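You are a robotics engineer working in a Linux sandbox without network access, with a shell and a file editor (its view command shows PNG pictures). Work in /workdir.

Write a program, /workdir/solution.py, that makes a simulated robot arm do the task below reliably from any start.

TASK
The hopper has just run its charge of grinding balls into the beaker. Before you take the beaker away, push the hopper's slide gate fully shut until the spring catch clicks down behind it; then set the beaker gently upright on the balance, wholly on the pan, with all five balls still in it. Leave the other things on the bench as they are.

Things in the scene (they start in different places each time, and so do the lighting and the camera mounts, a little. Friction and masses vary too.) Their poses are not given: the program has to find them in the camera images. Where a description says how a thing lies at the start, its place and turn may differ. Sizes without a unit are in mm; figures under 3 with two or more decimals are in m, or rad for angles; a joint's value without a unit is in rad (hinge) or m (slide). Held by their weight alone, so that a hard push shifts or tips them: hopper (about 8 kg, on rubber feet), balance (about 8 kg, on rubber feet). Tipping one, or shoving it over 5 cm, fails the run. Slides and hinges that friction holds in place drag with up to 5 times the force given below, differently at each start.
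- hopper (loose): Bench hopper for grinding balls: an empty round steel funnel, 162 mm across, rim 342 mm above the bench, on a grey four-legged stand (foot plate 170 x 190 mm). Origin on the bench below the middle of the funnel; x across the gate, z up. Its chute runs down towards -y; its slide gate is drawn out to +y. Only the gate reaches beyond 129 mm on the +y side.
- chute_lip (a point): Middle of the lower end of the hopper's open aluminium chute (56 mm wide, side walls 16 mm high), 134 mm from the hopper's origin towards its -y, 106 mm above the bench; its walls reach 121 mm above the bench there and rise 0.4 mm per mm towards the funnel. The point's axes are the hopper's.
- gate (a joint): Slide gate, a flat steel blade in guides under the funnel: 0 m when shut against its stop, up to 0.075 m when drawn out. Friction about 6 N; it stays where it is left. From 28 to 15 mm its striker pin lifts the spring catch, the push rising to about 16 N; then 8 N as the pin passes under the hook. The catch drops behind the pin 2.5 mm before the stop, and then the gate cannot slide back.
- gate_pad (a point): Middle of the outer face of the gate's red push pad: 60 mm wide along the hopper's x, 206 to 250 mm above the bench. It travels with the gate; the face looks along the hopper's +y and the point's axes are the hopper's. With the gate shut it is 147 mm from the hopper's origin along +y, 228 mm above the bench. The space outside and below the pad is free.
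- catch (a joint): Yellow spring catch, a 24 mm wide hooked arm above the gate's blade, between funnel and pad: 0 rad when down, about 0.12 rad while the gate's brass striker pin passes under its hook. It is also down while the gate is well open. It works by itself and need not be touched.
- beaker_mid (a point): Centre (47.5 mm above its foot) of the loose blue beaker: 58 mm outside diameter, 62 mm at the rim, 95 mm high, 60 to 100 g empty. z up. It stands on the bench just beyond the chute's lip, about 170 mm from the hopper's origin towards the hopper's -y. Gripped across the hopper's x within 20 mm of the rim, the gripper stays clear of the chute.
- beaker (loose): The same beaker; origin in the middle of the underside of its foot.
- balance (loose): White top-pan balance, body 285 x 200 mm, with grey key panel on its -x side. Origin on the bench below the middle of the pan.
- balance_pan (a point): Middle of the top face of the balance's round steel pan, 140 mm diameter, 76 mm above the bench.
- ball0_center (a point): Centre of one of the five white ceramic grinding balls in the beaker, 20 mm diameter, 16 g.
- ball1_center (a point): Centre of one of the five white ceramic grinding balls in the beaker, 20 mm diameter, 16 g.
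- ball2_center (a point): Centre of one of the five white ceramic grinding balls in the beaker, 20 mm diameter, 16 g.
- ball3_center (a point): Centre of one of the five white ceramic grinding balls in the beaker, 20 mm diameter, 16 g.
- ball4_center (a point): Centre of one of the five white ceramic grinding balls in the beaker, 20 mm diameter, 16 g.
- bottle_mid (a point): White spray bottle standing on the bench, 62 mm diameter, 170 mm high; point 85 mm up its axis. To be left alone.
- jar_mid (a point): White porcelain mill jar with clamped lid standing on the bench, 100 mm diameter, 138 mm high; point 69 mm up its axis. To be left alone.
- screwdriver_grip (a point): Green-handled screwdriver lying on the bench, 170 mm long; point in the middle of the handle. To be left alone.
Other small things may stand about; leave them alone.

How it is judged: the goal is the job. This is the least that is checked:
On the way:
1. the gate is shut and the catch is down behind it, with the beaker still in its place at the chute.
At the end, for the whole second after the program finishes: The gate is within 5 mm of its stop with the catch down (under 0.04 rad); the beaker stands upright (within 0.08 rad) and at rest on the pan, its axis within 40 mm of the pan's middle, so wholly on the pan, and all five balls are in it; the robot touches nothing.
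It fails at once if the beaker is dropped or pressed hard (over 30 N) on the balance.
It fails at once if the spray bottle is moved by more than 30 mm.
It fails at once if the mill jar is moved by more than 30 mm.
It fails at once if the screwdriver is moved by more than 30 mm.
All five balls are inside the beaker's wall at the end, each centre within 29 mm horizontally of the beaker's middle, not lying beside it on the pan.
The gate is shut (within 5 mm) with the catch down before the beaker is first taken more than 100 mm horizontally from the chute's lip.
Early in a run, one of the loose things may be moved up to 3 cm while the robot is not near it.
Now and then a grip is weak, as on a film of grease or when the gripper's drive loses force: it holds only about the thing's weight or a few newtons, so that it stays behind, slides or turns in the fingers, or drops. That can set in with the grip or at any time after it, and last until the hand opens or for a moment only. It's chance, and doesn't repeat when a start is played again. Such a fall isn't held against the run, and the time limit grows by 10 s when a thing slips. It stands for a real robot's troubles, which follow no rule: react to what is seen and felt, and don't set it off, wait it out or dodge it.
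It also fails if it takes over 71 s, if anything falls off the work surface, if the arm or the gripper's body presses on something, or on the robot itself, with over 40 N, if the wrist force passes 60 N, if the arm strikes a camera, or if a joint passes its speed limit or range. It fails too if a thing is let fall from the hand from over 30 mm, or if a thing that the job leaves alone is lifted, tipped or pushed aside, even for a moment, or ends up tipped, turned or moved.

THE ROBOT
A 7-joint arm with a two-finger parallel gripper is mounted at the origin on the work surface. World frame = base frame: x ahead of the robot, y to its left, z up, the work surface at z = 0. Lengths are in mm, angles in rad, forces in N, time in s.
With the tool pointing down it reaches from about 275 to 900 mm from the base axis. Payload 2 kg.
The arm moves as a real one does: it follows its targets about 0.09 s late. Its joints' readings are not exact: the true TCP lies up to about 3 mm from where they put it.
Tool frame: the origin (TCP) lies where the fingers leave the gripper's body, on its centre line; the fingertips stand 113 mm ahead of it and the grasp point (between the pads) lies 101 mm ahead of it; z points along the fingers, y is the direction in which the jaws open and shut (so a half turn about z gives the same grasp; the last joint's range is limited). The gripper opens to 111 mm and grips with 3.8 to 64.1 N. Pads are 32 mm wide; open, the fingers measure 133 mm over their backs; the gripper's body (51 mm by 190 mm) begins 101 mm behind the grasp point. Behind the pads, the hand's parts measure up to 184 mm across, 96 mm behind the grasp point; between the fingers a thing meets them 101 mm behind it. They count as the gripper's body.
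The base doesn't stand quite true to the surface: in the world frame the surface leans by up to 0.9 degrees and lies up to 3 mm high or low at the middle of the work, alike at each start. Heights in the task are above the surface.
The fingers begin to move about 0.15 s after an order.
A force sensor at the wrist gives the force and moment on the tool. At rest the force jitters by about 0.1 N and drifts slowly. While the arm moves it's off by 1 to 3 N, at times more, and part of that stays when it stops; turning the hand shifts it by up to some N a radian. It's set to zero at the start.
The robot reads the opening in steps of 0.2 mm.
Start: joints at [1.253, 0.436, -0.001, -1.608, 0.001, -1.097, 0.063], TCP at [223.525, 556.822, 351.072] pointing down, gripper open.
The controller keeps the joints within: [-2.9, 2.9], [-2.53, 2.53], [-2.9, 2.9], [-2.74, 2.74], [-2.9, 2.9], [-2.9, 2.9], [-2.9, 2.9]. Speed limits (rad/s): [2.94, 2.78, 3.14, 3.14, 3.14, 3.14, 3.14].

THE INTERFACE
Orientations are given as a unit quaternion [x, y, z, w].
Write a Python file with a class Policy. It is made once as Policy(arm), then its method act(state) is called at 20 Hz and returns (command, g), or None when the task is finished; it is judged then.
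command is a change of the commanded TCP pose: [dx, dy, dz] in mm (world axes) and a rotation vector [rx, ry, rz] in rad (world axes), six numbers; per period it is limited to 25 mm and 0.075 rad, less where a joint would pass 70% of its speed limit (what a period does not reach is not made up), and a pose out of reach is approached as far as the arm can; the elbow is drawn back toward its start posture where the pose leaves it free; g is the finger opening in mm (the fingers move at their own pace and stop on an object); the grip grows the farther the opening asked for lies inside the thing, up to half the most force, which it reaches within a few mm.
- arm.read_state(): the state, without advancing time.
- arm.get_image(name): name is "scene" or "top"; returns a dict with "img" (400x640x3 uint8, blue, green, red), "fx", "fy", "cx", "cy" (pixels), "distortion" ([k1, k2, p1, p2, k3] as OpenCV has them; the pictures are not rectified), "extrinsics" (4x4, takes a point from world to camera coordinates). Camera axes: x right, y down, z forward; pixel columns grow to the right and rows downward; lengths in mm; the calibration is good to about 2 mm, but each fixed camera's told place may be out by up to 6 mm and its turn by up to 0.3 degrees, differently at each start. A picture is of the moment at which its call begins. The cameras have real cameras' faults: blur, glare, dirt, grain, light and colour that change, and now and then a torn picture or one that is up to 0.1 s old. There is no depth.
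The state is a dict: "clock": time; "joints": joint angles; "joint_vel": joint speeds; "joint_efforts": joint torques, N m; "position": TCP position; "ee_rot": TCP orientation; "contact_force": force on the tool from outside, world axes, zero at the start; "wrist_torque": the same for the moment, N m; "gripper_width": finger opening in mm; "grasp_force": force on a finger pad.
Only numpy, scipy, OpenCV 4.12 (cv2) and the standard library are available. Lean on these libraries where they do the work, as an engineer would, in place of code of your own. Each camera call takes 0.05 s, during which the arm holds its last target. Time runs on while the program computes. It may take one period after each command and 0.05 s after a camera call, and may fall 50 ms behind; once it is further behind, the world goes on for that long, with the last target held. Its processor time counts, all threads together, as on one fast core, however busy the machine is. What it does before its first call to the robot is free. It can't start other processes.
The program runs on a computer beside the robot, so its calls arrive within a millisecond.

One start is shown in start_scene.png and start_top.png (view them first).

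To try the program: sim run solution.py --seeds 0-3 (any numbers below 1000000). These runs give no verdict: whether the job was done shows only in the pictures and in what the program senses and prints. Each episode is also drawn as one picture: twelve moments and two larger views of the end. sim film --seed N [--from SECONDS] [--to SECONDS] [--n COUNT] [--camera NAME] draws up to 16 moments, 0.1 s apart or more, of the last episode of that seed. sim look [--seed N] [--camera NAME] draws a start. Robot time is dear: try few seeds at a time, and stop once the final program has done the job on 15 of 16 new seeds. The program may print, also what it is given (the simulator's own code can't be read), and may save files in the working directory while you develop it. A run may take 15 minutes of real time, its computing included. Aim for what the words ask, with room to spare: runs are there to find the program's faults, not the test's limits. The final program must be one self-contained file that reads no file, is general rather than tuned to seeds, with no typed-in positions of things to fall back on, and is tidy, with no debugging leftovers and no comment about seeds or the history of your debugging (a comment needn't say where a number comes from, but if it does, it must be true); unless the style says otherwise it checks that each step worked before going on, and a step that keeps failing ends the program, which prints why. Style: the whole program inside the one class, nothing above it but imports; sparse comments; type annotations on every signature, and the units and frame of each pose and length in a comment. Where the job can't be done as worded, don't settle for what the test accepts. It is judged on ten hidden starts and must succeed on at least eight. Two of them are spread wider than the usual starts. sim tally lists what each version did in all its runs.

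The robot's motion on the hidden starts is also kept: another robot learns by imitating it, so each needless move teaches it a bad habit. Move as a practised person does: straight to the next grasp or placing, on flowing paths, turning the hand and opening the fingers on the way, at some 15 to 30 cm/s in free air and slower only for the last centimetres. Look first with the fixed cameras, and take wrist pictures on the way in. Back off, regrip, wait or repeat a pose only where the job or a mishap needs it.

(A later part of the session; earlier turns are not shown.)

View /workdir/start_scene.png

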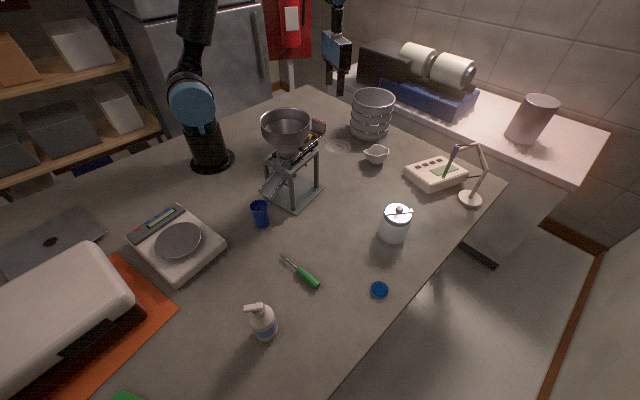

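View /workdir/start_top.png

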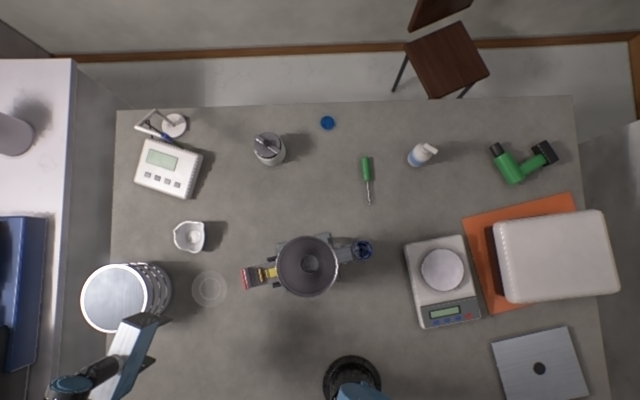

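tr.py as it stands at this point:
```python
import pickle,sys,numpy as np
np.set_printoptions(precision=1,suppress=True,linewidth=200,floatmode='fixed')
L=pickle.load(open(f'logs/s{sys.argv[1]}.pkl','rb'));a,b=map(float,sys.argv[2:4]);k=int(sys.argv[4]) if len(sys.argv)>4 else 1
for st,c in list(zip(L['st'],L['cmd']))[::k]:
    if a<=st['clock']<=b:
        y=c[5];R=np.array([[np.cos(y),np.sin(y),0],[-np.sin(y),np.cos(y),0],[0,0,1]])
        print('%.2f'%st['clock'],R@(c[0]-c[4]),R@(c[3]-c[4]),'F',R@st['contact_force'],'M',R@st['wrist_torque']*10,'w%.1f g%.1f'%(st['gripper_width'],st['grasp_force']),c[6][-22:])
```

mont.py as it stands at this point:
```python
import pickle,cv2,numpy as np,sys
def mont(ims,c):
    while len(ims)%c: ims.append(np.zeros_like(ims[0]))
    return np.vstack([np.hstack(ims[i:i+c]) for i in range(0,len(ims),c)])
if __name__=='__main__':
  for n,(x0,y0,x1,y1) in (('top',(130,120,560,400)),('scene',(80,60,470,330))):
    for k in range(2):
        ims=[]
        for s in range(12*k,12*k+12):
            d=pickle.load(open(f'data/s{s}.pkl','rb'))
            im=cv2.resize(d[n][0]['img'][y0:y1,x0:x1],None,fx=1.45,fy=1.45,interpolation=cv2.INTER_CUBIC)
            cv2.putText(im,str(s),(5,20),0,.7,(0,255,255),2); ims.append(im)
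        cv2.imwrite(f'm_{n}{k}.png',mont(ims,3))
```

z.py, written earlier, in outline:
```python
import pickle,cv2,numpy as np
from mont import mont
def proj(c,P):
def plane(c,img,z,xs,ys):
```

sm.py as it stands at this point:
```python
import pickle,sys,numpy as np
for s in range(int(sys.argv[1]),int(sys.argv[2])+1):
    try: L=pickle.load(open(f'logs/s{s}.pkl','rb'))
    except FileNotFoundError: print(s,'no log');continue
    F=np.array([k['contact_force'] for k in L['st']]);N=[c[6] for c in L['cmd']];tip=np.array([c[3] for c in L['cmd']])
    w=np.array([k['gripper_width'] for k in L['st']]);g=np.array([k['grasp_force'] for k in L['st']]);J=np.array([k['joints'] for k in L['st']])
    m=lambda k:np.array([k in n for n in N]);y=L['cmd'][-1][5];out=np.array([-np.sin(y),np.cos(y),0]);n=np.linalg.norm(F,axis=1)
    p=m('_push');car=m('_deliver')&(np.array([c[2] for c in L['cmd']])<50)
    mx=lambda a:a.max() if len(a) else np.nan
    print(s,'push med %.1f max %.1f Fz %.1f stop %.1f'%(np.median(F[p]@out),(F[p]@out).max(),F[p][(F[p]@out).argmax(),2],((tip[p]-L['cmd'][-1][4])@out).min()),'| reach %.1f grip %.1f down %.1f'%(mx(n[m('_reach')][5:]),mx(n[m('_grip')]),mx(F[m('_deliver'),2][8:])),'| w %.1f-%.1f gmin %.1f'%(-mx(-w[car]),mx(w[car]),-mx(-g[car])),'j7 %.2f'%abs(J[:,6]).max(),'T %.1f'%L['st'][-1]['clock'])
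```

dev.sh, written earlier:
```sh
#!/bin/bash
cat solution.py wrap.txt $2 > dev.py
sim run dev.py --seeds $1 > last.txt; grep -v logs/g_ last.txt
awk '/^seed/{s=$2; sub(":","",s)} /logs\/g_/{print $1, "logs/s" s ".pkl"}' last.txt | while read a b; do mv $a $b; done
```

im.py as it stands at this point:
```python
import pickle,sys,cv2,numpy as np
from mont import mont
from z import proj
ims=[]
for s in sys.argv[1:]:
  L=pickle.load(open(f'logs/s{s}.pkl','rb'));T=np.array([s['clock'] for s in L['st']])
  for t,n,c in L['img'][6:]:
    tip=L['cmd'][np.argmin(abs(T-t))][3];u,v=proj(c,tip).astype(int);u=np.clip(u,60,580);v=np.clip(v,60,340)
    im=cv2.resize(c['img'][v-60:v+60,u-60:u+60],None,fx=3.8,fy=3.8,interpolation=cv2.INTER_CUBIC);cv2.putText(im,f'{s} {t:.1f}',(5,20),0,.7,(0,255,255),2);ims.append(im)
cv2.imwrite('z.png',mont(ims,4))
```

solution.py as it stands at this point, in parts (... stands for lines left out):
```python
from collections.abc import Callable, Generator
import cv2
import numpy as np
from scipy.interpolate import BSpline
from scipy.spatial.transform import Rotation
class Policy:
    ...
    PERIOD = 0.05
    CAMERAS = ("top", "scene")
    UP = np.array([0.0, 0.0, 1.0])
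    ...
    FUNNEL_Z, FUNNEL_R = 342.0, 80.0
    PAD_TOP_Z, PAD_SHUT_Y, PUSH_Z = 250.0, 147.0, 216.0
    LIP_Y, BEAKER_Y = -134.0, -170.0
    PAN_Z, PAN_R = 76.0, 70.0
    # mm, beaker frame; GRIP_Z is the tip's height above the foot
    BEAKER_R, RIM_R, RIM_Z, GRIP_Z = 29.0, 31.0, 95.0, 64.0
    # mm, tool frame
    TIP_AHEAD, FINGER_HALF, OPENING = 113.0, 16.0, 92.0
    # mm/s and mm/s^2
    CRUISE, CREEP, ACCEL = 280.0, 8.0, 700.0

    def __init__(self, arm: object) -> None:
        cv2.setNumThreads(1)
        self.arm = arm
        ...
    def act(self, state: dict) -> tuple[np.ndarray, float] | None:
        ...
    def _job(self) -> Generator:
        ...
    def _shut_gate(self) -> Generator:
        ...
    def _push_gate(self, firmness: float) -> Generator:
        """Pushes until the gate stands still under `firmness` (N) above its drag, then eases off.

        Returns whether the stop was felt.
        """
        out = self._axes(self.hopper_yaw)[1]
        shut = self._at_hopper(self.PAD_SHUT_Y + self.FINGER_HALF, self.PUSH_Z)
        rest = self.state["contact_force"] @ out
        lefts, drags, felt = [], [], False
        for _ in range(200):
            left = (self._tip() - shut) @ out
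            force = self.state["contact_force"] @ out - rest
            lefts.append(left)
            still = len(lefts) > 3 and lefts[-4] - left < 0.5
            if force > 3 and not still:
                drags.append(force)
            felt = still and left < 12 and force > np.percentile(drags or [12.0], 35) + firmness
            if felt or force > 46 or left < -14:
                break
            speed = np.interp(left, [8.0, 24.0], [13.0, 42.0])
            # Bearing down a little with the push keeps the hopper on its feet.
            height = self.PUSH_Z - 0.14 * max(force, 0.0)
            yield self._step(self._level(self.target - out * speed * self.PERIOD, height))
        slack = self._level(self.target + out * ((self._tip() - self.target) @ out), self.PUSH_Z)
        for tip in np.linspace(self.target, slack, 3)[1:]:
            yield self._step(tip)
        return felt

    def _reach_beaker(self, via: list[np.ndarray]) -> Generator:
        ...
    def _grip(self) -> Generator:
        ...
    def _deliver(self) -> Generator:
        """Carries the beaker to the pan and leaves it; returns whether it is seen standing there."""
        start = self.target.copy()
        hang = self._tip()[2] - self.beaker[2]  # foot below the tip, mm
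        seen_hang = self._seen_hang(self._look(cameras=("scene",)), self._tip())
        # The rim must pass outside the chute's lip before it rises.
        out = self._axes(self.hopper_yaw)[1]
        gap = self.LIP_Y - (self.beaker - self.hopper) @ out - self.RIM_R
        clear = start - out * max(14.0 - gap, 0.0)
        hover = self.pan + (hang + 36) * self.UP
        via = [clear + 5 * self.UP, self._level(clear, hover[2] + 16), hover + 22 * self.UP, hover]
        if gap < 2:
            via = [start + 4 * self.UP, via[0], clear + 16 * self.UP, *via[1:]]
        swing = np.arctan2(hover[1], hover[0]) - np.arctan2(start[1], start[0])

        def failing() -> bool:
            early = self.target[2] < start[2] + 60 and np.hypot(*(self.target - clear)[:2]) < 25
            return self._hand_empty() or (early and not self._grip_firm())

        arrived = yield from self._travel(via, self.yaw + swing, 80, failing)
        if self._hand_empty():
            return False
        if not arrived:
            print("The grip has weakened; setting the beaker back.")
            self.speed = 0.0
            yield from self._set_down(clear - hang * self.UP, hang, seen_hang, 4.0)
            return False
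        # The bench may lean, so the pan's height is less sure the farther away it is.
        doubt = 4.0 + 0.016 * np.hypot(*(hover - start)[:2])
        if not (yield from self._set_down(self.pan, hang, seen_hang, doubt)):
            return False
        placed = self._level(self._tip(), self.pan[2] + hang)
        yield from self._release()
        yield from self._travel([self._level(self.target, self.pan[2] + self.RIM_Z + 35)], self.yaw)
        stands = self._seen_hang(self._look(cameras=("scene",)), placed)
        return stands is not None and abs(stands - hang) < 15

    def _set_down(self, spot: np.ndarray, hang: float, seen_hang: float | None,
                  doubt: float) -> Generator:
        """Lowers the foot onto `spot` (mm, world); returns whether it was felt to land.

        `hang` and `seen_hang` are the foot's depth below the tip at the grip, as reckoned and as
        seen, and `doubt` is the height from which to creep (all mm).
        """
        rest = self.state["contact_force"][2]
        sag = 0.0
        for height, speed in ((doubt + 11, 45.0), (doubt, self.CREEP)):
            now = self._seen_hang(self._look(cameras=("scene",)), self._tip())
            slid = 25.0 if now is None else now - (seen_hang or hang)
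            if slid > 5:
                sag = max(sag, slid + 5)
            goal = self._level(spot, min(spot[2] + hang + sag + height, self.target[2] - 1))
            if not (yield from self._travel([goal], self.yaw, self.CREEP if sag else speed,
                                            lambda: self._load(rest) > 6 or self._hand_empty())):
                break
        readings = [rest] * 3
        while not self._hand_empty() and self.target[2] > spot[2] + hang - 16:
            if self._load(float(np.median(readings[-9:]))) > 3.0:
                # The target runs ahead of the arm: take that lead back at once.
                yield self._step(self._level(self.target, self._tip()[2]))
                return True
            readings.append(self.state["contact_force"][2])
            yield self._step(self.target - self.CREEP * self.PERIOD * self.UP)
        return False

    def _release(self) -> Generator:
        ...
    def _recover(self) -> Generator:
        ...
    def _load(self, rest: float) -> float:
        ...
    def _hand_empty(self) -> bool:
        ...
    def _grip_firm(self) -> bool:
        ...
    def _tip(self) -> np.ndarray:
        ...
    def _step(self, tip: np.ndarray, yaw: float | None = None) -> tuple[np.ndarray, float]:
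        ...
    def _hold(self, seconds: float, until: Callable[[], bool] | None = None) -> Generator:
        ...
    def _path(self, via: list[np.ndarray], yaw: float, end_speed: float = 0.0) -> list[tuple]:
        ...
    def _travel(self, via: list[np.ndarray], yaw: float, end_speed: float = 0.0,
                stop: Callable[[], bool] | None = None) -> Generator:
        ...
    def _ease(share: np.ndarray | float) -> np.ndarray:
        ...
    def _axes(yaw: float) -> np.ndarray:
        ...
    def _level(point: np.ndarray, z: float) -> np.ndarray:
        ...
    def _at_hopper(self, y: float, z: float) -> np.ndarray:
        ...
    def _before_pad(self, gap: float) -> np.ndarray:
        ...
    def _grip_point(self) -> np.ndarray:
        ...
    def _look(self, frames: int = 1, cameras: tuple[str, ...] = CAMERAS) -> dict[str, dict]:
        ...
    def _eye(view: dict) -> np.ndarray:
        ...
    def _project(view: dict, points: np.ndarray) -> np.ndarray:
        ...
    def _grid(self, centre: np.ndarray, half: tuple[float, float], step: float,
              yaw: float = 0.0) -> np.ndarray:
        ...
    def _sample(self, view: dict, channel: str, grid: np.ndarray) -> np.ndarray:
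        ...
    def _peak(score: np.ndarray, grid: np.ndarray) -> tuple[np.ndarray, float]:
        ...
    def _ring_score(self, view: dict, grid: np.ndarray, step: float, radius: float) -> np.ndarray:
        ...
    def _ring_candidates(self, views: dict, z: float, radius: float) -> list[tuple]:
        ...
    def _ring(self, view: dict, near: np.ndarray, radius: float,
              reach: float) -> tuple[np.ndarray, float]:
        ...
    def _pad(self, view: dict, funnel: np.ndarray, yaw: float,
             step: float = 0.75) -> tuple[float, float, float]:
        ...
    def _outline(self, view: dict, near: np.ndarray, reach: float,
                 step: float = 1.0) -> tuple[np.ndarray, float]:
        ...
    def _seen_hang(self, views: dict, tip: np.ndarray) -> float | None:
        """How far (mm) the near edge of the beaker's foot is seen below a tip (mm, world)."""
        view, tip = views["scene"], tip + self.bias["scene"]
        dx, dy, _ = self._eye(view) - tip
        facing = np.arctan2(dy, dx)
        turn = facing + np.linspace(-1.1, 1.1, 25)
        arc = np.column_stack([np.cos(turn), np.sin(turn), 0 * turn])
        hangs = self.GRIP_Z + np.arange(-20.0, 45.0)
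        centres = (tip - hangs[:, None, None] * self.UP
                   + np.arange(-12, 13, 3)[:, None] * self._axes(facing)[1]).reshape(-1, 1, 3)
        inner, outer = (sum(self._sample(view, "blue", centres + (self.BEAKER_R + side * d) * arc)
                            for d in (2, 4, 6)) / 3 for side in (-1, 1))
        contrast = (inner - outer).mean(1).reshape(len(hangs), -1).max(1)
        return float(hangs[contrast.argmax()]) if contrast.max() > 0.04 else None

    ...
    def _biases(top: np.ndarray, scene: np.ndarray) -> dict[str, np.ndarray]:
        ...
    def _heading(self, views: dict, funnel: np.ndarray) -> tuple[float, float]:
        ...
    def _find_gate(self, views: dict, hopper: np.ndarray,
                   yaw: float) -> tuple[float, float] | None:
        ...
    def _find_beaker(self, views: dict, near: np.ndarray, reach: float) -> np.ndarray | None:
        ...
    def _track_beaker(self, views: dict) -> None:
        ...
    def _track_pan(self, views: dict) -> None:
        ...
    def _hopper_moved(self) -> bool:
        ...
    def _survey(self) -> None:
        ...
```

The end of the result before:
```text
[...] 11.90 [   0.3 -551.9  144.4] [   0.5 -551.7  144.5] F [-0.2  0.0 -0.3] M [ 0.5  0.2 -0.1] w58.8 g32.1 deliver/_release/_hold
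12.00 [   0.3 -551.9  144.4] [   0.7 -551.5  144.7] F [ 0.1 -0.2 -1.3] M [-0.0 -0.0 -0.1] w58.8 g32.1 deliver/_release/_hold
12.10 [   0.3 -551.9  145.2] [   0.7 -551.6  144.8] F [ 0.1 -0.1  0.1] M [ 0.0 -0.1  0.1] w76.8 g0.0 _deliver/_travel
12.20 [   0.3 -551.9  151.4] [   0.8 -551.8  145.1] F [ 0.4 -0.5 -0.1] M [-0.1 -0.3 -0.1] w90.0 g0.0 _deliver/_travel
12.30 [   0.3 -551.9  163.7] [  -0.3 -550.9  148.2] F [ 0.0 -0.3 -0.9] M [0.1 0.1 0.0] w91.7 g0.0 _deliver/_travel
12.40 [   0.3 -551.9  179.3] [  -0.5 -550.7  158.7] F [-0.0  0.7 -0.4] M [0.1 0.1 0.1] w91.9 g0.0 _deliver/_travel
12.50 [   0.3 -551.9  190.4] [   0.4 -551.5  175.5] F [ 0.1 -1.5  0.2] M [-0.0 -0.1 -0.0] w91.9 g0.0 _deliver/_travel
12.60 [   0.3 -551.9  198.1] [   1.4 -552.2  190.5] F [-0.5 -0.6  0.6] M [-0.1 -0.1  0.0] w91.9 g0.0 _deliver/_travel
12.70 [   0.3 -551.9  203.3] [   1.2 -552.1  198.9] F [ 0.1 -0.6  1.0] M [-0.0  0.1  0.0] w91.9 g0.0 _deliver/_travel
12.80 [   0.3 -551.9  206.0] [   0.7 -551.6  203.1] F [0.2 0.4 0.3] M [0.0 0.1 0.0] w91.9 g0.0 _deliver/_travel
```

```bash
cd /workdir; python3 tr.py 4 7.5 8.6;python3 tr.py 4 10.2 12.3 2; cat > fin.py <<'E'
import pickle,sys,cv2,numpy as np
from mont import mont
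from z import proj
ims=[]
def crop(c,p,h,txt):
    u,v=proj(c,p).astype(int);u=np.clip(u,h,640-h);v=np.clip(v,h,400-h)
    im=c['img'][v-h:v+h,u-h:u+h].astype('f');im=np.uint8(np.clip(im*125/im.mean(),0,255))
    im=cv2.resize(im,(300,300),interpolation=cv2.INTER_CUBIC);cv2.putText(im,txt,(5,20),0,.6,(0,255,255),2);return im
for s in range(int(sys.argv[1]),int(sys.argv[2])+1):
    try: L=pickle.load(open(f'logs/s{s}.pkl','rb'))
    except FileNotFoundError: continue
    c=L['cmd'][-1];out=np.array([-np.sin(c[5]),np.cos(c[5]),0])
    tp=max(k['clock'] for k,c in zip(L['st'],L['cmd']) if '_push' in c[6])
    for cam in('top','scene'):
        g=[i for i in L['img'] if i[0]>=tp and i[1]==cam][0];ims.append(crop(g[2],c[4]+out*115+[0,0,235],28,f'{s} gate'))
    g=[i for i in L['img'] if i[1]=='scene'][-1];ims.append(crop(g[2],np.r_[c[3][:2],100],45,f'{s} end'))
cv2.imwrite('z.png',mont(ims,6))
E
python3 fin.py 2 5
```

View /workdir/z.png

```text
7.54 [   0.0 -171.0   64.0] [   0.7 -170.8   65.6] F [ 0.5 -0.4 -0.2] M [-0.1 -0.2 -0.0] w91.9 g0.0 _grip/_hold
7.69 [   0.0 -171.0   64.0] [   0.5 -170.7   64.7] F [ 0.5 -0.4  0.2] M [-0.2 -0.1 -0.0] w85.7 g0.0 _grip/_hold
7.74 [   0.0 -171.0   64.0] [   0.6 -170.6   64.6] F [ 0.3 -0.5  0.3] M [-0.2 -1.3  0.1] w74.1 g0.6 _grip/_hold
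7.79 [   0.0 -171.0   64.0] [   1.2 -170.6   64.6] F [ 3.6 -0.9 -0.6] M [-0.5 -1.4 -0.2] w60.7 g17.3 _grip/_hold
7.84 [   0.0 -171.0   64.0] [   0.8 -170.5   64.5] F [ 1.1 -0.4  1.1] M [-0.2 -2.1 -0.1] w59.6 g31.9 _grip/_hold
7.89 [   0.0 -171.7   64.5] [   0.8 -170.6   64.4] F [ 1.3 -0.2  3.0] M [ 0.1 -1.1  0.0] w59.6 g31.9 _deliver/_travel
7.99 [   0.0 -173.2   66.6] [   0.9 -170.7   64.4] F [0.9 0.2 4.1] M [ 0.7  0.1 -0.0] w59.6 g31.9 _deliver/_travel
8.04 [   0.0 -174.7   70.5] [   0.8 -170.9   64.5] F [ 1.6  0.3 -0.6] M [ 1.1 -2.0  0.1] w59.6 g31.9 _deliver/_travel
8.09 [   0.0 -176.0   76.3] [  -0.3 -171.5   65.1] F [ 0.7 -0.8 -2.8] M [-0.1 -0.9 -0.0] w59.6 g31.9 _deliver/_travel
8.14 [   0.0 -177.1   83.8] [  -1.7 -172.2   67.0] F [-0.2 -0.6 -2.6] M [0.3 0.3 0.0] w59.6 g31.9 _deliver/_travel
8.19 [   0.0 -177.9   93.1] [  -2.4 -173.4   71.1] F [-0.4 -1.4 -3.2] M [0.3 0.3 0.0] w59.6 g31.9 _deliver/_travel
8.24 [   0.0 -178.5  104.1] [  -2.3 -175.1   77.7] F [ 0.4 -0.4 -2.5] M [ 0.2 -0.1 -0.0] w59.6 g31.9 _deliver/_travel
8.29 [   0.0 -178.9  115.5] [  -1.8 -177.0   86.4] F [ 1.0 -0.2 -2.2] M [-0.2 -0.4  0.0] w59.6 g31.9 _deliver/_travel
8.34 [   0.0 -179.0  125.3] [  -1.5 -178.4   96.8] F [ 0.2  0.2 -2.2] M [-0.4 -0.1  0.1] w59.6 g31.9 _deliver/_travel
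8.39 [  -0.0 -179.1  133.4] [  -1.1 -179.3  108.3] F [-1.3  0.4 -2.3] M [-0.4  0.1  0.1] w59.6 g31.9 _deliver/_travel
8.44 [  -0.7 -180.4  140.6] [  -0.5 -179.7  119.8] F [-0.9 -0.1 -1.1] M [-0.2  0.1 -0.1] w59.6 g31.9 _deliver/_travel
8.49 [  -2.1 -183.1  147.3] [   0.3 -179.8  130.2] F [-0.3  0.9 -0.9] M [ 0.1 -0.5 -0.1] w59.6 g31.9 _deliver/_travel
8.54 [  -4.3 -187.6  153.8] [   0.5 -180.3  138.8] F [-1.0  0.9 -1.3] M [ 0.7 -0.7  0.0] w59.6 g31.9 _deliver/_travel
8.59 [  -7.5 -193.9  160.2] [  -0.3 -181.8  145.9] F [-0.0 -0.2 -2.1] M [ 0.8 -0.6  0.1] w59.6 g31.9 _deliver/_travel
10.24 [-195.8 -569.8  181.8] [-191.7 -556.7  189.3] F [ 0.5  0.2 -1.9] M [-1.4  0.4 -0.1] w59.2 g32.0 _deliver/_travel
10.34 [-197.5 -573.3  176.4] [-199.3 -569.4  184.6] F [-0.9 -1.0 -2.1] M [-1.2  1.0 -0.1] w59.2 g32.0 _deliver/_travel
10.49 [-197.5 -573.3  169.0] [-200.1 -574.8  177.3] F [-0.8 -0.3 -1.9] M [-0.4  0.2 -0.0] w59.2 g32.0 iver/_set_down/_travel
10.59 [-197.5 -573.3  162.6] [-197.3 -573.7  173.0] F [-0.3 -0.2 -1.6] M [-0.1 -0.3  0.1] w59.2 g32.0 iver/_set_down/_travel
10.74 [-197.5 -573.3  156.9] [-195.9 -571.1  162.9] F [-0.3 -0.2 -2.3] M [ 0.7 -0.1 -0.0] w59.2 g32.0 iver/_set_down/_travel
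10.84 [-197.5 -573.3  152.5] [-196.2 -572.3  159.0] F [-0.0 -0.4 -1.6] M [-0.4 -0.0 -0.0] w59.2 g32.0 iver/_set_down/_travel
10.94 [-197.5 -573.3  151.2] [-196.7 -572.6  154.1] F [ 0.4  0.2 -1.6] M [-0.0 -0.2  0.0] w59.2 g32.0 _deliver/_set_down
11.04 [-197.5 -573.3  150.4] [-197.3 -572.4  151.2] F [-0.1  0.4 -1.7] M [ 0.1  0.2 -0.0] w59.2 g32.0 _deliver/_set_down
11.14 [-197.5 -573.3  149.6] [-197.4 -572.8  150.2] F [ 0.2  0.1 -1.3] M [-0.1 -0.1 -0.1] w59.2 g32.0 _deliver/_set_down
11.24 [-197.5 -573.3  148.8] [-197.3 -572.9  149.3] F [-0.3  0.2 -1.5] M [-0.1  0.0 -0.0] w59.2 g32.0 _deliver/_set_down
11.34 [-197.5 -573.3  148.0] [-197.3 -572.9  148.8] F [-0.3  0.3 -1.6] M [-0.0 -0.0  0.1] w59.2 g32.0 _deliver/_set_down
11.44 [-197.5 -573.3  147.2] [-197.2 -572.9  148.3] F [-0.0  0.4 -1.4] M [ 0.0  0.0 -0.0] w59.2 g32.0 _deliver/_set_down
11.54 [-197.5 -573.3  146.4] [-197.2 -572.9  147.6] F [-0.1  0.4 -1.7] M [ 0.0 -0.0 -0.0] w59.2 g32.0 _deliver/_set_down
11.64 [-197.5 -573.3  145.6] [-197.2 -572.9  146.9] F [ 0.2  0.0 -1.7] M [ 0.0 -0.1 -0.0] w59.2 g32.0 _deliver/_set_down
11.74 [-197.5 -573.3  144.8] [-197.2 -572.9  146.0] F [ 0.1  0.5 -0.8] M [ 0.1 -0.3  0.0] w59.2 g32.0 _deliver/_set_down
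11.84 [-197.5 -573.3  145.9] [-197.3 -573.0  145.9] F [-0.5  2.1  6.6] M [ 4.2  1.1 -0.0] w59.2 g32.0 deliver/_release/_hold
11.94 [-197.5 -573.3  145.9] [-197.1 -573.1  146.1] F [ 0.1 -0.0 -1.3] M [-0.1 -0.2 -0.1] w59.2 g32.0 deliver/_release/_hold
12.04 [-197.5 -573.3  145.9] [-197.2 -573.0  146.2] F [ 0.0 -0.1 -0.2] M [-0.2 -0.0 -0.0] w65.4 g0.0 deliver/_release/_hold
12.14 [-197.5 -573.3  149.4] [-197.1 -573.1  146.3] F [ 0.0  0.1 -0.0] M [ 0.2 -0.0  0.1] w86.7 g0.0 _deliver/_travel
12.24 [-197.5 -573.3  159.8] [-197.4 -572.8  147.6] F [ 0.5  0.5 -1.1] M [ 0.0 -0.1 -0.0] w91.3 g0.0 _deliver/_travel
```

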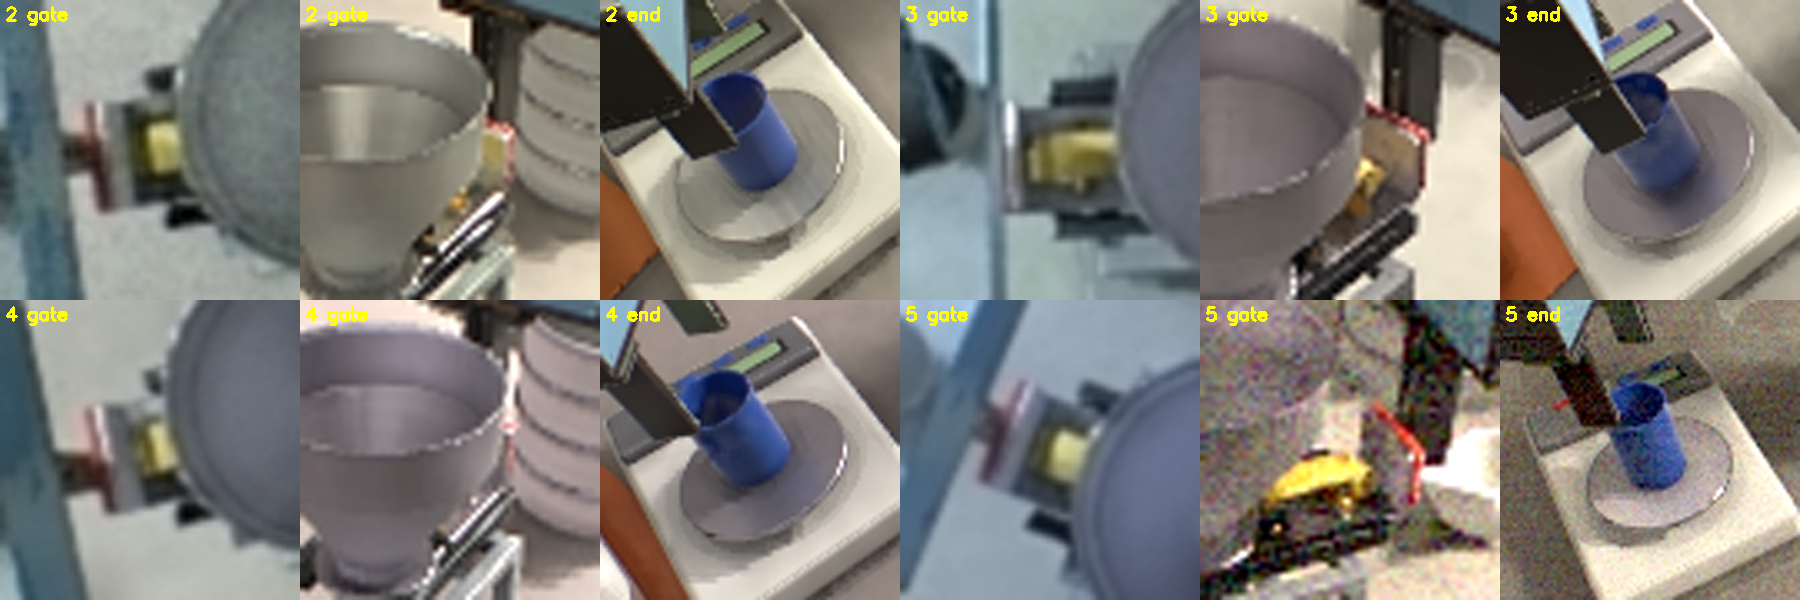

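```bash
cd /workdir; python3 tr.py 4 8.6 10.2 | awk '{print $1,$(NF-2),$(NF-1)}' | tr '\n' ';'; cat > rp.py <<'E'
def rep(a,b):
    s=open('solution.py').read()
    assert s.count(a)==1,a
    open('solution.py','w').write(s.replace(a,b))
E
python3 - <<'E'
from rp import rep
rep("113.0, 16.0, 92.0","113.0, 16.0, 100.0")
rep("0.14 * max(force","0.1 * max(force")
rep("abs(stands - hang) < 15","abs(stands - (seen_hang or hang)) < 20")
rep("np.arange(-20.0, 45.0)","np.arange(-28.0, 45.0)")
rep("self._level(self.target, self._tip()[2]))","self._level(self.target, self._tip()[2] - 0.3))")
E
./dev.sh 6-13; python3 sm.py 6 13; python3 fin.py 6 13
```

View /workdir/z.png

```text
8.64 w59.6 g31.9;8.69 w59.6 g31.9;8.74 w59.4 g24.1;8.79 w59.2 g32.1;8.84 w59.2 g32.0;8.89 w59.2 g32.0;8.94 w59.2 g32.0;8.99 w59.2 g32.0;9.04 w59.2 g32.0;9.09 w59.2 g32.0;9.14 w59.2 g32.0;9.19 w59.2 g32.0;9.24 w59.2 g32.0;9.29 w59.2 g32.0;9.34 w59.2 g32.0;9.39 w59.2 g32.0;9.44 w59.2 g32.0;9.49 w59.2 g32.0;9.54 w59.2 g32.0;9.59 w59.2 g32.0;9.64 w59.2 g32.0;9.69 w59.2 g32.0;9.74 w59.2 g32.0;9.79 w59.2 g32.0;9.84 w59.2 g32.0;9.89 w59.2 g32.0;9.94 w59.2 g32.0;9.99 w59.2 g32.0;10.04 w59.2 g32.0;10.09 w59.2 g32.0;10.14 w59.2 g32.0;10.19 w59.2 g32.0;seed 6: ran (13.9 s, 0.55 s of it while the program computed)
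  peaks (forces smoothed over 0.04 s; joint_speed as a share of its limit): {'wrist_N': 24.51, 'joint_speed': 0.3}
  printed:
    0.0 gate [-0.   48.25]; felt True; 4.3 gate [-0.   -1.25]; bk [0. 0.]; pan [26. -5.]; bk [0. 0.]; pan [-1. -1.]; 8.2 hang 61.0; 10.0 hang 63.0; 10.2 hang 65.0; 12.5 hang 62.0; 
seed 7: ran (18.03 s, 0.28 s of it while the program computed)
  peaks (forces smoothed over 0.04 s; joint_speed as a share of its limit): {'wrist_N': 23.34, 'joint_speed': 0.2}
  printed:
    0.0 gate [-0.34 46.  ]; felt True; 4.9 gate [-0.32 -0.5 ]; bk [0. 0.]; pan [-16.  -9.]; bk [0. 0.]; pan [ 1. -3.]; 8.7 hang 61.0; The grip has weakened; setting the beaker back.
    8.9 hang 59.0; 9.1 hang 61.0; Looking for the beaker again.
    pan [-2. -2.]; pan [1. 2.]; 12.6 hang 59.0; 14.2 hang 56.0; 14.4 hang 61.0; 16.7 hang 59.0; 
seed 8: ran (13.82 s, 0.53 s of it while the program computed)
  peaks (forces smoothed over 0.04 s; joint_speed as a share of its limit): {'wrist_N': 24.52, 'joint_speed': 0.48}
  printed:
    0.0 gate [ 0.31 45.26]; felt True; 3.8 gate [0.29 1.75]; bk [0. 0.]; pan [24.  3.]; bk [0. 0.]; pan [0. 0.]; 7.7 hang 63.0; 9.9 hang 64.0; 10.1 hang 60.0; 12.5 hang 60.0; 
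seed 9: ran (14.45 s, 0.35 s of it while the program computed)
  peaks (forces smoothed over 0.04 s; joint_speed as a share of its limit): {'wrist_N': 14.22, 'joint_speed': 0.19}
  printed:
    0.0 gate [-0.26 48.26]; felt True; 5.4 gate [-0.33  0.37]; bk [0. 0.]; pan [12. 15.]; bk [0. 0.]; pan [-2. -2.]; 9.2 hang 63.0; 10.7 hang 49.0; 10.9 hang 63.0; 13.1 hang 61.0; 
seed 10: ran (18.01 s, 0.21 s of it while the program computed)
  peaks (forces smoothed over 0.04 s; joint_speed as a share of its limit): {'wrist_N': 22.77, 'joint_speed': 0.21}
  printed:
    0.0 gate [-0.19 58.75]; felt True; 5.0 gate [-0.18  0.25]; bk [0. 0.]; pan [  9. -20.]; bk [0. 0.]; pan [-1. -1.]; 8.8 hang 62.0; The grip has weakened; setting the beaker back.
    9.0 hang 62.0; 9.2 hang 63.0; Looking for the beaker again.
    pan [0. 0.]; pan [0. 0.]; 12.6 hang 61.0; 14.2 hang 61.0; 14.5 hang 54.0; 16.7 hang 58.0; 
seed 11: ran (13.55 s, 0.15 s of it while the program computed)
  peaks (forces smoothed over 0.04 s; joint_speed as a share of its limit): {'wrist_N': 23.16, 'joint_speed': 0.22}
  printed:
    0.0 gate [-0.25 48.25]; felt True; 4.4 gate [-0.26 -1.25]; bk [0. 0.]; pan [-9. 20.]; bk [0. 0.]; pan [-2.  2.]; 8.2 hang 57.0; 9.9 hang 58.0; 10.2 hang 59.0; 12.2 hang 55.0; 
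seed 12: ran (14.81 s, 0.21 s of it while the program computed)
  peaks (forces smoothed over 0.04 s; joint_speed as a share of its limit): {'wrist_N': 22.27, 'joint_speed': 0.24}
  printed:
    0.0 gate [-4.000e-02  5.726e+01]; felt True; 4.8 gate [-0.06  1.75]; bk [0. 0.]; pan [-14.   7.]; bk [0. 0.]; pan [ 0. -1.]; 8.6 hang 61.0; 10.4 hang 66.0; 10.7 hang 67.0; 13.5 hang 60.0; 
seed 13: ran (14.2 s, 0.2 s of it while the program computed)
  peaks (forces smoothed over 0.04 s; joint_speed as a share of its limit): {'wrist_N': 23.14, 'joint_speed': 0.38}
  printed:
    0.0 gate [ 0.12 64.  ]; felt True; 4.5 gate [0.08 0.26]; bk [0. 0.]; pan [-12. -29.]; bk [0. 0.]; pan [ 2. -2.]; 8.3 hang 62.0; 10.4 hang 59.0; 10.7 hang 59.0; 12.8 hang 56.0; 
seed 6 drawn, picture: /workdir/pics/film_38_6.png
seed 7 drawn, picture: /workdir/pics/film_38_7.png
seed 8 drawn, picture: /workdir/pics/film_38_8.png
seed 9 drawn, picture: /workdir/pics/film_38_9.png
seed 10 drawn, picture: /workdir/pics/film_38_10.png
seed 11 drawn, picture: /workdir/pics/film_38_11.png
seed 12 drawn, picture: /workdir/pics/film_38_12.png
seed 13 drawn, picture: /workdir/pics/film_38_13.png
8 run
6 push med 12.8 max 17.9 Fz 15.9 stop 167.5 | reach 2.8 grip 0.8 down 8.8 | w 58.0-58.8 gmin 18.0 j7 1.56 T 12.5
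7 push med 12.7 max 17.6 Fz 15.2 stop 167.2 | reach 2.7 grip 1.8 down 9.5 | w 59.2-59.8 gmin 14.2 j7 1.42 T 16.7
8 push med 12.4 max 17.9 Fz 15.9 stop 172.1 | reach 2.7 grip 2.5 down 3.4 | w 58.4-58.4 gmin 32.0 j7 1.88 T 12.5
9 push med 8.6 max 14.0 Fz 4.2 stop 161.4 | reach 2.9 grip 1.1 down 10.4 | w 58.8-58.8 gmin 32.1 j7 1.41 T 13.1
10 push med 12.2 max 18.1 Fz 13.9 stop 165.9 | reach 3.0 grip 1.2 down 11.0 | w 58.0-59.8 gmin 8.0 j7 1.50 T 16.7
11 push med 12.6 max 18.4 Fz 11.9 stop 169.2 | reach 2.4 grip 1.8 down 4.2 | w 59.4-59.4 gmin 31.9 j7 1.63 T 12.2
12 push med 12.5 max 17.7 Fz 13.5 stop 166.6 | reach 3.1 grip 0.9 down 2.6 | w 58.2-59.0 gmin 25.4 j7 1.48 T 13.5
13 push med 12.3 max 17.8 Fz 15.1 stop 164.1 | reach 2.9 grip 3.0 down 3.3 | w 58.6-58.6 gmin 32.0 j7 1.67 T 12.8
```

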